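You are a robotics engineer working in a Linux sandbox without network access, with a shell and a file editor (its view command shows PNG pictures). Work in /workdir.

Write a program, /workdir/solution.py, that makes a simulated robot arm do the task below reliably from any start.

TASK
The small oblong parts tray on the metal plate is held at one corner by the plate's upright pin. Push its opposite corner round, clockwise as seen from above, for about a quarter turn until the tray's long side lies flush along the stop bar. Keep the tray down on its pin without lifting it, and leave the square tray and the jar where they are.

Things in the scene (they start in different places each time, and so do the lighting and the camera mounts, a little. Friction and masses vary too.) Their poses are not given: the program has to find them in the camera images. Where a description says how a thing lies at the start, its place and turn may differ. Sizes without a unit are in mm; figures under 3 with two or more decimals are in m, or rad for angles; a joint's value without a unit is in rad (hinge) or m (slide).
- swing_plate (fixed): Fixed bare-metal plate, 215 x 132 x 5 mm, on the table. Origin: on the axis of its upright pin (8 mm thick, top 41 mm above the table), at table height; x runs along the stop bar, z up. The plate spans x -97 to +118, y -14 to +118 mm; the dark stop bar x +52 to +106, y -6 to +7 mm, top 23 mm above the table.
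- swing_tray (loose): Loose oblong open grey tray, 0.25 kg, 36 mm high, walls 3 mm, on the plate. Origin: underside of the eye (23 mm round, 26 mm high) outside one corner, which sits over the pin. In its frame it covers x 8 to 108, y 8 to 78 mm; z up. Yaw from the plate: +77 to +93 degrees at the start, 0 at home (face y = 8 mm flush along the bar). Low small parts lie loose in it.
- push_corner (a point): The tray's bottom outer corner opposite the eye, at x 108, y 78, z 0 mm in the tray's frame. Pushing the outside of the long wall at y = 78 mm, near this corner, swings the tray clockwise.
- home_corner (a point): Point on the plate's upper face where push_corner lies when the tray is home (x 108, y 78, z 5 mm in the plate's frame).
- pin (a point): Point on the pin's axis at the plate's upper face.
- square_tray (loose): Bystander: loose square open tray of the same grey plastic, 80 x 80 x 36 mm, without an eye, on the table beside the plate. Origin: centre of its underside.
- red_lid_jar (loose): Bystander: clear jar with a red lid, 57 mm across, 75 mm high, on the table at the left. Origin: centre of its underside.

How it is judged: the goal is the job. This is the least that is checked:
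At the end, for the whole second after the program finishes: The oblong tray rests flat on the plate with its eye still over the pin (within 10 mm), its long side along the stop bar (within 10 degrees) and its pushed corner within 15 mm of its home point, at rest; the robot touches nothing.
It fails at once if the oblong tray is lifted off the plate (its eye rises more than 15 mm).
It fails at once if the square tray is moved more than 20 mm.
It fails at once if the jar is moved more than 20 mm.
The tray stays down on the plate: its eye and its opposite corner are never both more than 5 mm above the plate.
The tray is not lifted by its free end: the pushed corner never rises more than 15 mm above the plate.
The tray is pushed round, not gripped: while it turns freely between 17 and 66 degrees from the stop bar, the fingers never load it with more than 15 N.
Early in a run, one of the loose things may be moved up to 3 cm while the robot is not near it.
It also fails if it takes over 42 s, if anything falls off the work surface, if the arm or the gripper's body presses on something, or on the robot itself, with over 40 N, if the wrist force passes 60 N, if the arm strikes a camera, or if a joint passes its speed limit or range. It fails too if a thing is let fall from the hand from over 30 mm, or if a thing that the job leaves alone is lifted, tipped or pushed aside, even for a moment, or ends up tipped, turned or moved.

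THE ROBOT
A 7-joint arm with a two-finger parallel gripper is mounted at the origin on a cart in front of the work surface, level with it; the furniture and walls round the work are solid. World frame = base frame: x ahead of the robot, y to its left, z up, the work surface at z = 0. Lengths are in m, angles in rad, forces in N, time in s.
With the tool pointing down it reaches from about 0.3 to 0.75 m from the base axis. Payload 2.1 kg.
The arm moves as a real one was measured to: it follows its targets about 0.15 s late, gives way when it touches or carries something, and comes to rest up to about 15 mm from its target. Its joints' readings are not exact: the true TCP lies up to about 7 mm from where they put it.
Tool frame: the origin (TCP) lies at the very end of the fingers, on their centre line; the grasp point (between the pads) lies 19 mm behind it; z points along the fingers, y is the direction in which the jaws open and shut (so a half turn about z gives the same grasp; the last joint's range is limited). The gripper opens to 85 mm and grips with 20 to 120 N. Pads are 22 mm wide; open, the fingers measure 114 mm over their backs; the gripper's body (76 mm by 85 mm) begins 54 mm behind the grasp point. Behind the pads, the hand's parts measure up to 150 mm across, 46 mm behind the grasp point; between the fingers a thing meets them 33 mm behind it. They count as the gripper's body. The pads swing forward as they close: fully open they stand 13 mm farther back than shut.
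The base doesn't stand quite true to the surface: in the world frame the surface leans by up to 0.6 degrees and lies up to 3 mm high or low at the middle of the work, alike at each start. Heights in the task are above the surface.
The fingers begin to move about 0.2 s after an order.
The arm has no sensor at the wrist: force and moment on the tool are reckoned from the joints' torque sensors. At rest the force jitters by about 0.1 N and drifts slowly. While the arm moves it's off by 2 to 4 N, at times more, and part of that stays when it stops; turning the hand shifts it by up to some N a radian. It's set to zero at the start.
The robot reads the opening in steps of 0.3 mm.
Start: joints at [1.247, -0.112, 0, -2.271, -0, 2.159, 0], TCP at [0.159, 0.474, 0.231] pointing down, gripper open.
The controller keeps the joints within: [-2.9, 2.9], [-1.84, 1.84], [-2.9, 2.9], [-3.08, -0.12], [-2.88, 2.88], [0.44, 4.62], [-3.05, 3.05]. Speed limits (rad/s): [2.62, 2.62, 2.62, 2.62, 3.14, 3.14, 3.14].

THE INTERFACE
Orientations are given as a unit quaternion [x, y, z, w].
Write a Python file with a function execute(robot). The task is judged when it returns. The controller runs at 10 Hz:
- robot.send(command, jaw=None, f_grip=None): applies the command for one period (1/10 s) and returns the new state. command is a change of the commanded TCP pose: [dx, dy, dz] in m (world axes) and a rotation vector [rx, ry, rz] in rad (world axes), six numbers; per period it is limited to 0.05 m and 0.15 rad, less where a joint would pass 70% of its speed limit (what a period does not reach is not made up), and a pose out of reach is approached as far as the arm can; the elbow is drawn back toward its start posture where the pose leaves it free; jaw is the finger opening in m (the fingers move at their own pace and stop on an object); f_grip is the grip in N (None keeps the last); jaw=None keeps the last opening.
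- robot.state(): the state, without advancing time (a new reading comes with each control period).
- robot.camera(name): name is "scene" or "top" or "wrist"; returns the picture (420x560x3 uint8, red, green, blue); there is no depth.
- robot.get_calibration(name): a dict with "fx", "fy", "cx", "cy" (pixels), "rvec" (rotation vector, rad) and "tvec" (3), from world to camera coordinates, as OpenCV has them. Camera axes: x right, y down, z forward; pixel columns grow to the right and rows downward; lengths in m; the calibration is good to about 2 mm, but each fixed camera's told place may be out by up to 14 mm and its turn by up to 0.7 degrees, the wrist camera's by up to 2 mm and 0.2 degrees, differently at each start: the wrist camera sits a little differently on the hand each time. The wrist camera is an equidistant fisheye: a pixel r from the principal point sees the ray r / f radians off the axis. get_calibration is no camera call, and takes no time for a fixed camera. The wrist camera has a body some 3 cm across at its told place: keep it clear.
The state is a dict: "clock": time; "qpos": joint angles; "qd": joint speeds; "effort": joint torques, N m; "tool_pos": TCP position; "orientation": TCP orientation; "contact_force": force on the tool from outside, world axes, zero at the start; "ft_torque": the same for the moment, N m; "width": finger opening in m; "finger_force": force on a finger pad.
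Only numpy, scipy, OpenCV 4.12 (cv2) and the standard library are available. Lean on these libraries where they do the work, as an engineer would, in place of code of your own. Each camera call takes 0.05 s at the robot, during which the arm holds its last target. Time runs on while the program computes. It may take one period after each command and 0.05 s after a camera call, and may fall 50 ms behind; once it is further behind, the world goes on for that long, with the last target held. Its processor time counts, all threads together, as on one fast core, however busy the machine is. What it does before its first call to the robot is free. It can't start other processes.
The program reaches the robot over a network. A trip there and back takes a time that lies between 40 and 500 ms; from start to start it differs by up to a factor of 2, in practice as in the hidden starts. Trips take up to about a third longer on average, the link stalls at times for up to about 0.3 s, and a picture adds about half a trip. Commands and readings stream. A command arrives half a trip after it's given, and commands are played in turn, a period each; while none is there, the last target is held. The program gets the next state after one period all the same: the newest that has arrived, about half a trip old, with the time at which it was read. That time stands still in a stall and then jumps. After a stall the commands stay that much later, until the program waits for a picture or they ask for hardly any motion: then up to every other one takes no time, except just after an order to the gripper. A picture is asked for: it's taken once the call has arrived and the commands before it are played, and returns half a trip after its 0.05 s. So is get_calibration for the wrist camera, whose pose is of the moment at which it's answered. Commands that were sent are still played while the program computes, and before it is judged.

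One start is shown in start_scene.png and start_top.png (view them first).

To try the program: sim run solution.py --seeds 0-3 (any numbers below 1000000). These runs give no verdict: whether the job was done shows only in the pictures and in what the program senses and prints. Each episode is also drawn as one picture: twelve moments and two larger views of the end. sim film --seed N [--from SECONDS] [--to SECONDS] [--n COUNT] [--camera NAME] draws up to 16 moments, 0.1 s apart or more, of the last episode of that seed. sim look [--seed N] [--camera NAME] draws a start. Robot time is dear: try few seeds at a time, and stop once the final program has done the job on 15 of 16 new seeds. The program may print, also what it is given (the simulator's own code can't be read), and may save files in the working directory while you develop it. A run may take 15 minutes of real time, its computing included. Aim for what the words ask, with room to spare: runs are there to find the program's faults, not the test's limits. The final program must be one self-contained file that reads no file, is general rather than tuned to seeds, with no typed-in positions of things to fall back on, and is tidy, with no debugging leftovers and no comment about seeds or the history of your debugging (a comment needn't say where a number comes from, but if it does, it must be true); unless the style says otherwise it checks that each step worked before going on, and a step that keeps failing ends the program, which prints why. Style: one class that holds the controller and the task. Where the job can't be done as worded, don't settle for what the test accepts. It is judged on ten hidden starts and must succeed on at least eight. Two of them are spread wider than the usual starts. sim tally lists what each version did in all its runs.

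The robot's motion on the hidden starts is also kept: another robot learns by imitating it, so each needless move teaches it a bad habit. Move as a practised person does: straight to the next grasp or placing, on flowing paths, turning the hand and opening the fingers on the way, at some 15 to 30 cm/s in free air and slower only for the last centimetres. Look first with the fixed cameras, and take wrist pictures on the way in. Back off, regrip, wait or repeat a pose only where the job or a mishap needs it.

View /workdir/start_scene.png

View /workdir/start_top.png

```bash
cd /workdir; ls -la; sim --help; sim run --help; sim look --help; sim film --help; nproc; python3 -V
```

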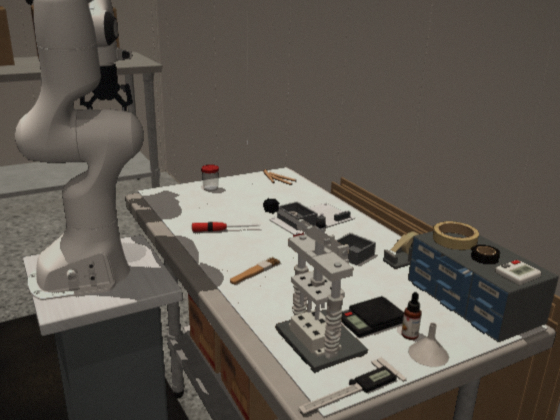

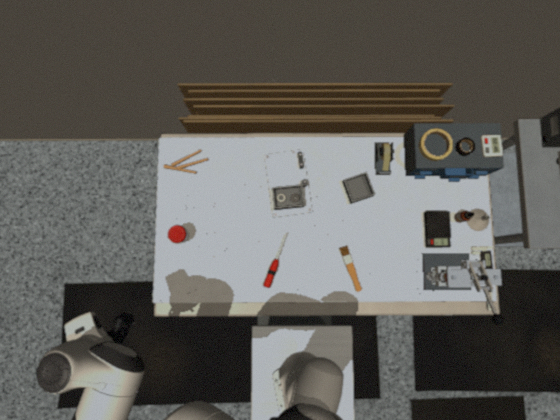

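```text
total 732
drwxr-xr-x  3 agent agent   4096 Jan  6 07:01 .
drwxr-xr-x 23 root  root    4096 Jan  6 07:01 ..
drwxr-xr-x  2 agent agent   4096 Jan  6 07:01 pics
-rw-r--r--  1 agent agent 348611 Jan  1  1970 start_scene.png
-rw-r--r--  1 agent agent 384054 Jan  1  1970 start_top.png
usage: sim [-h] {run,look,film,tally} ...

positional arguments:
  {run,look,film,tally}

options:
  -h, --help            show this help message and exit
usage: sim run [-h] [--seeds SEEDS] [--film] program

positional arguments:
  program

options:
  -h, --help     show this help message and exit
  --seeds SEEDS
  --film
usage: sim look [-h] [--seed SEED] [--camera CAMERA]

options:
  -h, --help       show this help message and exit
  --seed SEED
  --camera CAMERA
usage: sim film [-h] [--seed SEED] [--from START] [--to STOP] [--n N]
                [--camera CAMERA]

options:
  -h, --help       show this help message and exit
  --seed SEED
  --from START
  --to STOP
  --n N
  --camera CAMERA
4
Python 3.13.15
```

```bash
cd /workdir; for s in 0 1 2; do sim look --seed $s --camera top; done; sim look --seed 0 --camera wrist; sim look --seed 0; ls -la pics; sim tally; python3 -c "import matplotlib; print('mpl')"; python3 -c "import cv2,scipy;print(cv2.__version__,scipy.__version__)"
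```

```text
picture: /workdir/pics/look_1.png
picture: /workdir/pics/look_2.png
picture: /workdir/pics/look_3.png
picture: /workdir/pics/look_4.png
picture: /workdir/pics/look_5.png
total 1776
drwxr-xr-x 2 agent agent   4096 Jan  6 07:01 .
drwxr-xr-x 3 agent agent   4096 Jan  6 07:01 ..
-rw-r--r-- 1 agent agent 377400 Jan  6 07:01 look_1.png
-rw-r--r-- 1 agent agent 383021 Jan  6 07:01 look_2.png
-rw-r--r-- 1 agent agent 385089 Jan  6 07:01 look_3.png
-rw-r--r-- 1 agent agent 308438 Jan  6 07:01 look_4.png
-rw-r--r-- 1 agent agent 340202 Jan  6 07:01 look_5.png
no runs yet
4.12.0 1.16.1
Traceback (most recent call last):
  File "<string>", line 1, in <module>
    import matplotlib; print('mpl')
    ^^^^^^^^^^^^^^^^^
ModuleNotFoundError: No module named 'matplotlib'
```

```bash
cd /workdir; python3 -c "
import cv2,numpy as np
ims=[cv2.imread(f'pics/look_{i}.png') for i in (1,2,3)]+[cv2.imread('start_top.png')]
print(ims[0].shape)
c=[cv2.resize(i[120:260,220:400],None,fx=4,fy=4,interpolation=cv2.INTER_CUBIC) for i in ims]
cv2.imwrite('v.png',np.vstack([np.hstack(c[:2]),np.hstack(c[2:])]))
"
```

View /workdir/v.png

View /workdir/pics/look_4.png

```text
(420, 560, 3)
```

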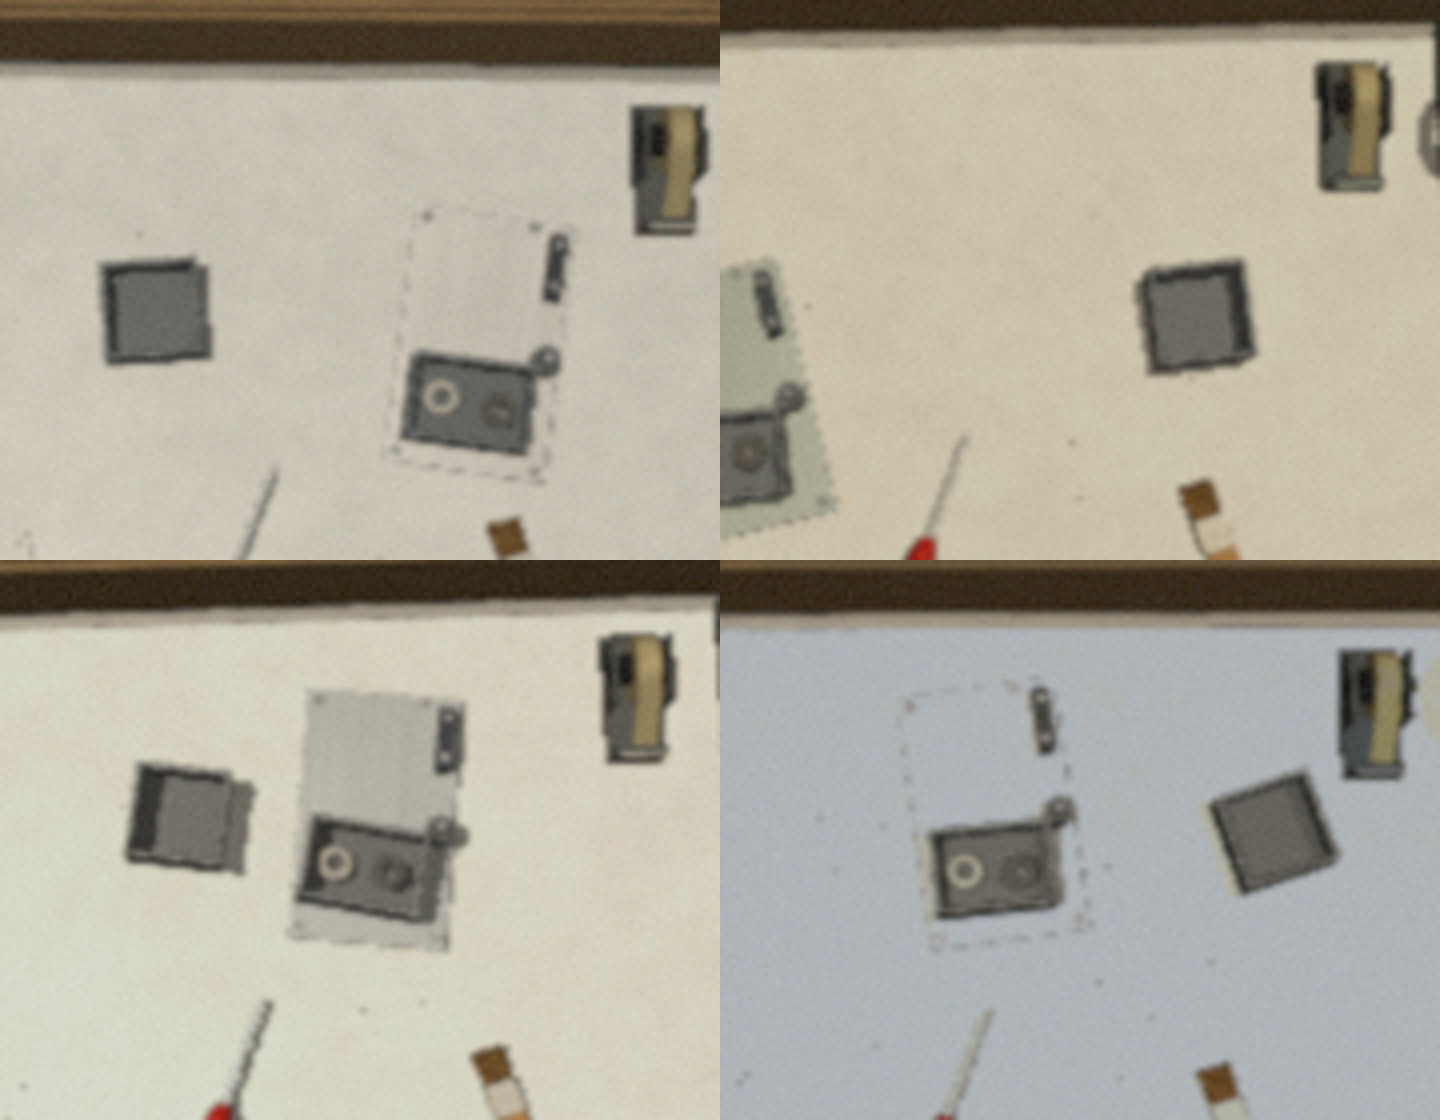

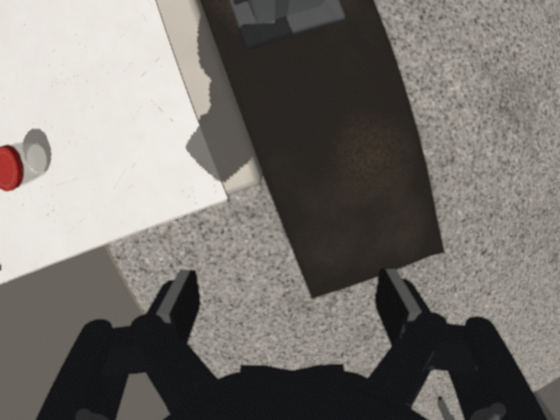

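```bash
cd /workdir; mkdir -p data; cat > probe0.py <<'E'
import numpy as np, pickle
def execute(robot):
    s=robot.state(); print(s)
    d={'s':s}
    for n in ('top','scene','wrist'):
        d[n]=(robot.camera(n),robot.get_calibration(n)); print(n,d[n][1],robot.state()['clock'])
    pickle.dump(d,open('data/p0.pkl','wb'))
E
sim run probe0.py --seeds 0
for s in $(seq 3 26); do p=$(sim look --seed $s --camera top | awk '{print $2}'); cp $p data/top_$s.png; done
python3 -c "
import cv2,numpy as np
c=[cv2.resize(cv2.imread(f'data/top_{i}.png')[110:290,150:430],None,fx=1.5,fy=1.5,interpolation=cv2.INTER_CUBIC) for i in range(3,27)]
cv2.imwrite('v.png',np.vstack([np.hstack(c[i:i+4]) for i in range(0,24,4)]))
"
```

View /workdir/v.png

```text
seed 0: ran (2.0 s)
  peaks (forces smoothed over 0.04 s; joint_speed as a share of its limit): {'wrist_N': 0.06, 'joint_speed': 0.0}
  printed:
    {'clock': 0.0, 'qpos': array([ 1.24699830e+00, -1.06578144e-01,  3.18283152e-06, -2.27000749e+00,
            6.62136979e-08,  2.15926118e+00,  3.24301921e-06]), 'qd': array([-0.00223911, -0.00138679, -0.00210002, -0.00063395,  0.00108243,
            0.00354115,  0.0007598 ]), 'effort': array([ -0.10995842, -28.0761038 ,  -0.20900266,  23.37819095,
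             0.65382158,   2.52253789,  -0.0413102 ]), 'tool_pos': array([0.159034  , 0.47387058, 0.22916817]), 'orientation': array([ 0.81183862,  0.58387816, -0.00169185,  0.00121697]), 'contact_force': array([0., 0., 0.]), 'ft_torque': array([-0.00137056, -0.00088653, -0.00206154]), 'finger_force': 0.0, 'width': 0.08532000000000001}
    top {'fx': 410.8396776174809, 'fy': 410.8396776174809, 'cx': 280.90383859685016, 'cy': 210.72236158164347, 'rvec': array([ 2.13912313, -2.14697436,  0.14559597]), 'tvec': array([0.07348328, 0.53004766, 1.28101352])} 0.1417
    scene {'fx': 559.3959346919119, 'fy': 559.3959346919119, 'cx': 277.3490293133694, 'cy': 209.9686073109063, 'rvec': array([ 1.90464969, -0.53534909,  0.30029486]), 'tvec': array([-0.41456711,  0.17159601,  1.34543831])} 0.375
    wrist {'fx': 325.19226210127806, 'fy': 325.19226210127806, 'cx': 281.69033822337803, 'cy': 205.82339733928973, 'rvec': array([-0.49096233, -3.01152466, -0.48717751]), 'tvec': array([ 0.00245462, -0.51530082,  0.22171155])} 0.65
1 run
```

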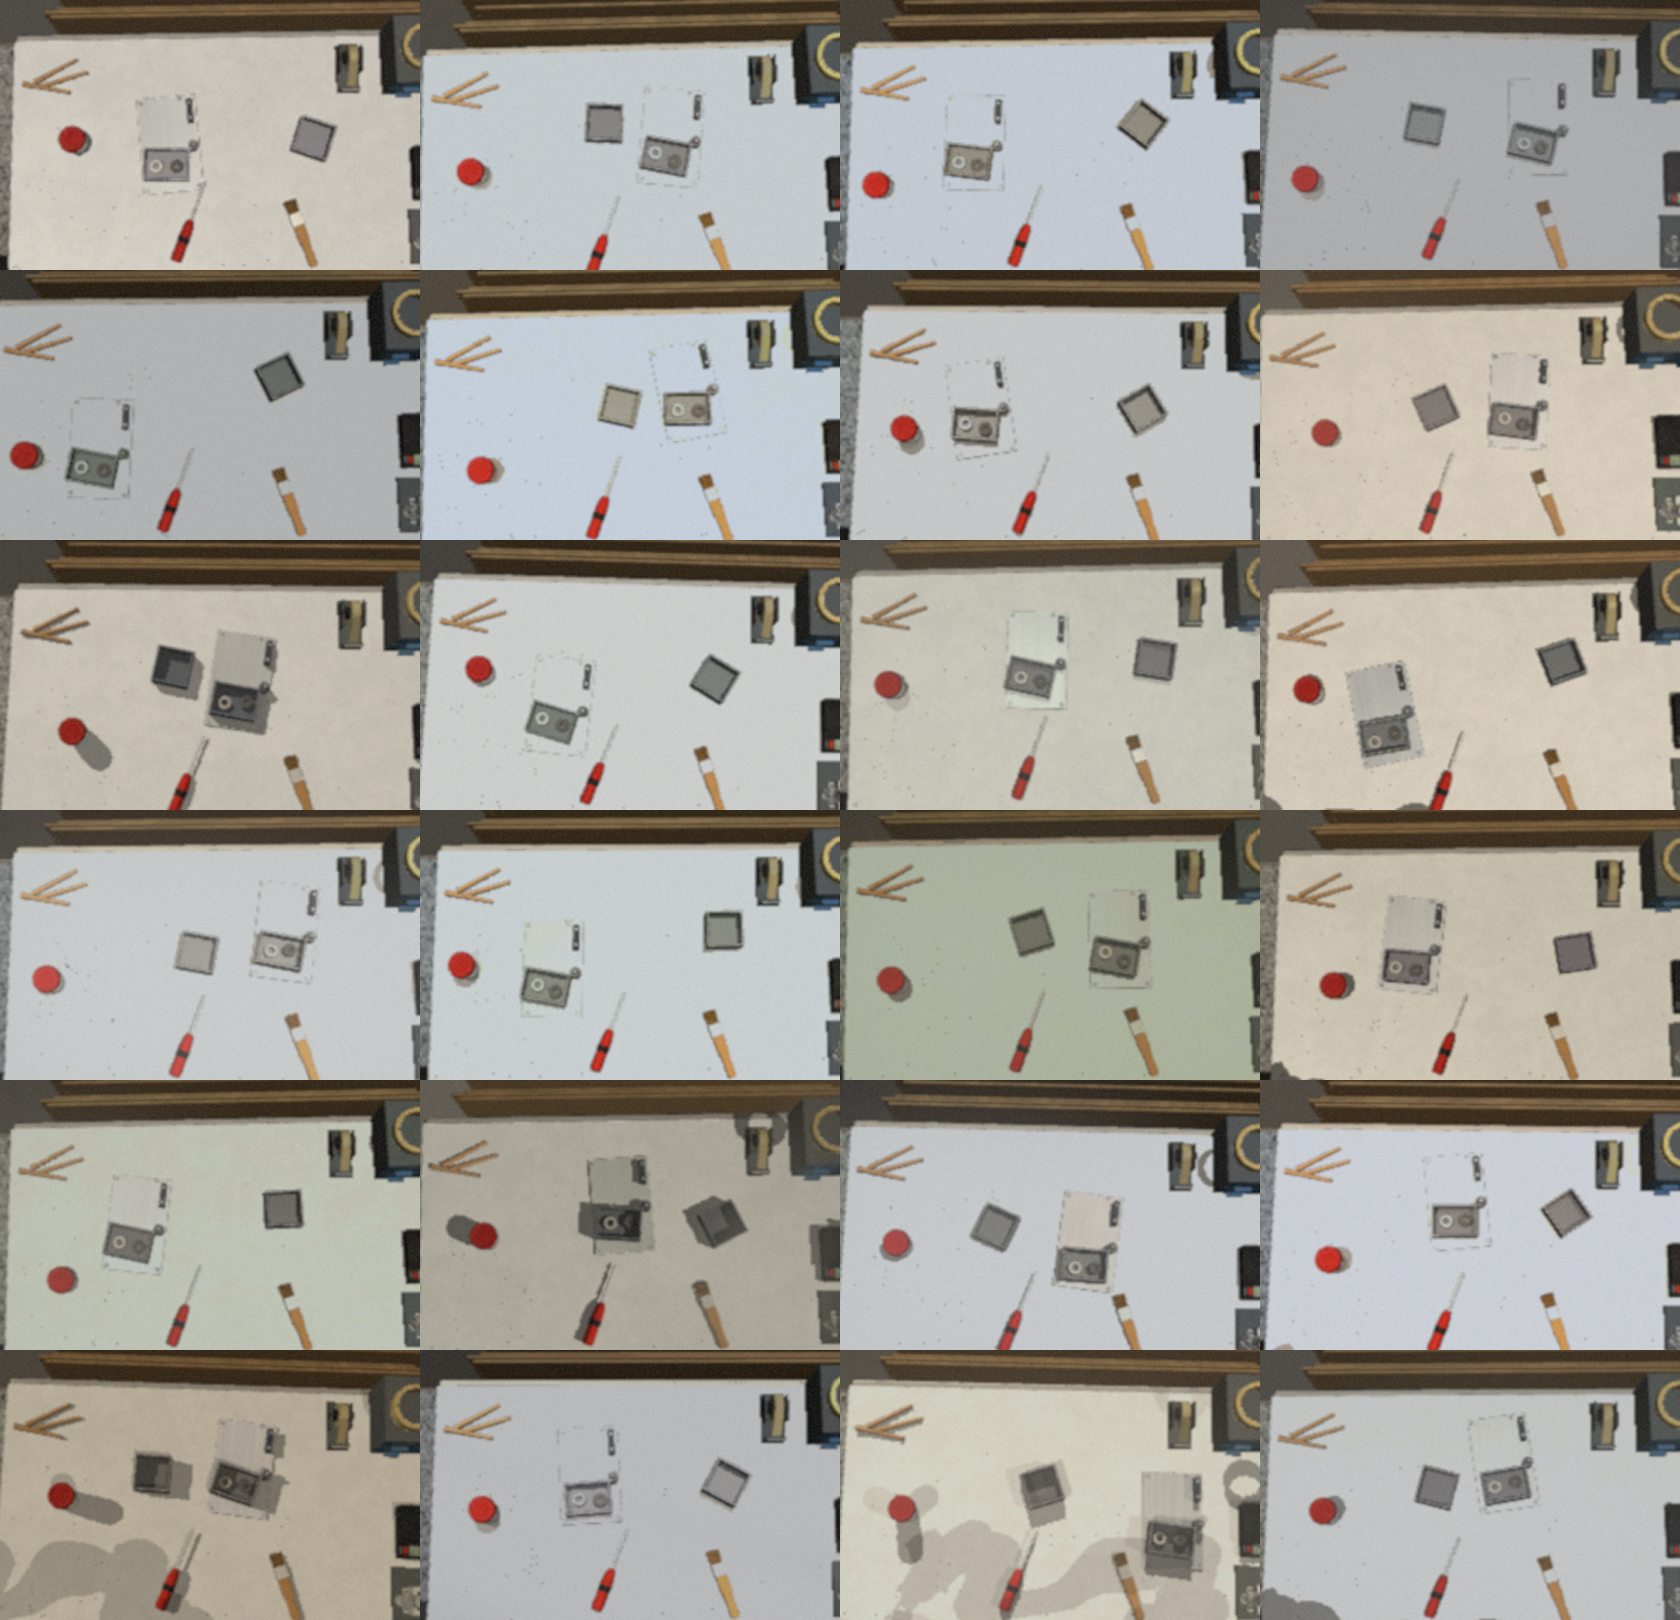

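```bash
cd /workdir; cat > geo.py <<'E'
import pickle,numpy as np
from scipy.spatial.transform import Rotation as R
np.set_printoptions(precision=4,suppress=True)
d=pickle.load(open('data/p0.pkl','rb'))
for n in ('top','scene','wrist'):
    c=d[n][1]; Rc=R.from_rotvec(c['rvec']).as_matrix(); print(n,-Rc.T@c['tvec'],Rc)
s=d['s'];Rt=R.from_quat(s['orientation']).as_matrix()
print(Rt.T@(-Rc.T@c['tvec']-s['tool_pos']),Rt.T@Rc.T)
c=d['top'][1]; Rc=R.from_rotvec(c['rvec']).as_matrix();C=-Rc.T@c['tvec']
for u,v in [(155,135),(495,135),(155,300),(495,300),(356,210)]:
    r=Rc.T@[(u-c['cx'])/c['fx'],(v-c['cy'])/c['fy'],1]; print(u,v,C-r*C[2]/r[2])
E
python3 geo.py
for s in $(seq 0 2) $(seq 27 79); do p=$(sim look --seed $s --camera top | awk '{print $2}'); mv $p data/top_$s.png; done; sim tally
```

```text
top [0.3412 0.0612 1.3443] [[-0.0031 -1.     -0.0084]
 [-0.9897  0.0042 -0.1433]
 [ 0.1433  0.0078 -0.9897]]
scene [-0.2017 -1.2392  0.6596] [[ 0.8667 -0.4972 -0.0407]
 [-0.2245 -0.3157 -0.9219]
 [ 0.4455  0.8081 -0.3852]]
wrist [0.1354 0.3966 0.3729] [[-0.9482  0.3177 -0.0003]
 [ 0.3014  0.8999  0.3153]
 [ 0.1004  0.2989 -0.949 ]]
[-0.0813  0.0021 -0.1434] [[-0.0005  0.9477  0.3193]
 [-1.     -0.0006  0.0001]
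 [ 0.0003 -0.3193  0.9477]]
155 135 [0.7983 0.4999 0.    ]
495 135 [ 0.7915 -0.653   0.    ]
155 300 [0.2477 0.4773 0.    ]
495 300 [ 0.245  -0.6107  0.    ]
356 210 [ 0.5372 -0.1761  0.    ]
version 1, probe0.py: 1 runs, on seeds 0; peak wrist force 0 N, highest fall 0 mm, largest shift of a thing to be left alone 0 mm
The program as it stands hasn't run.
```

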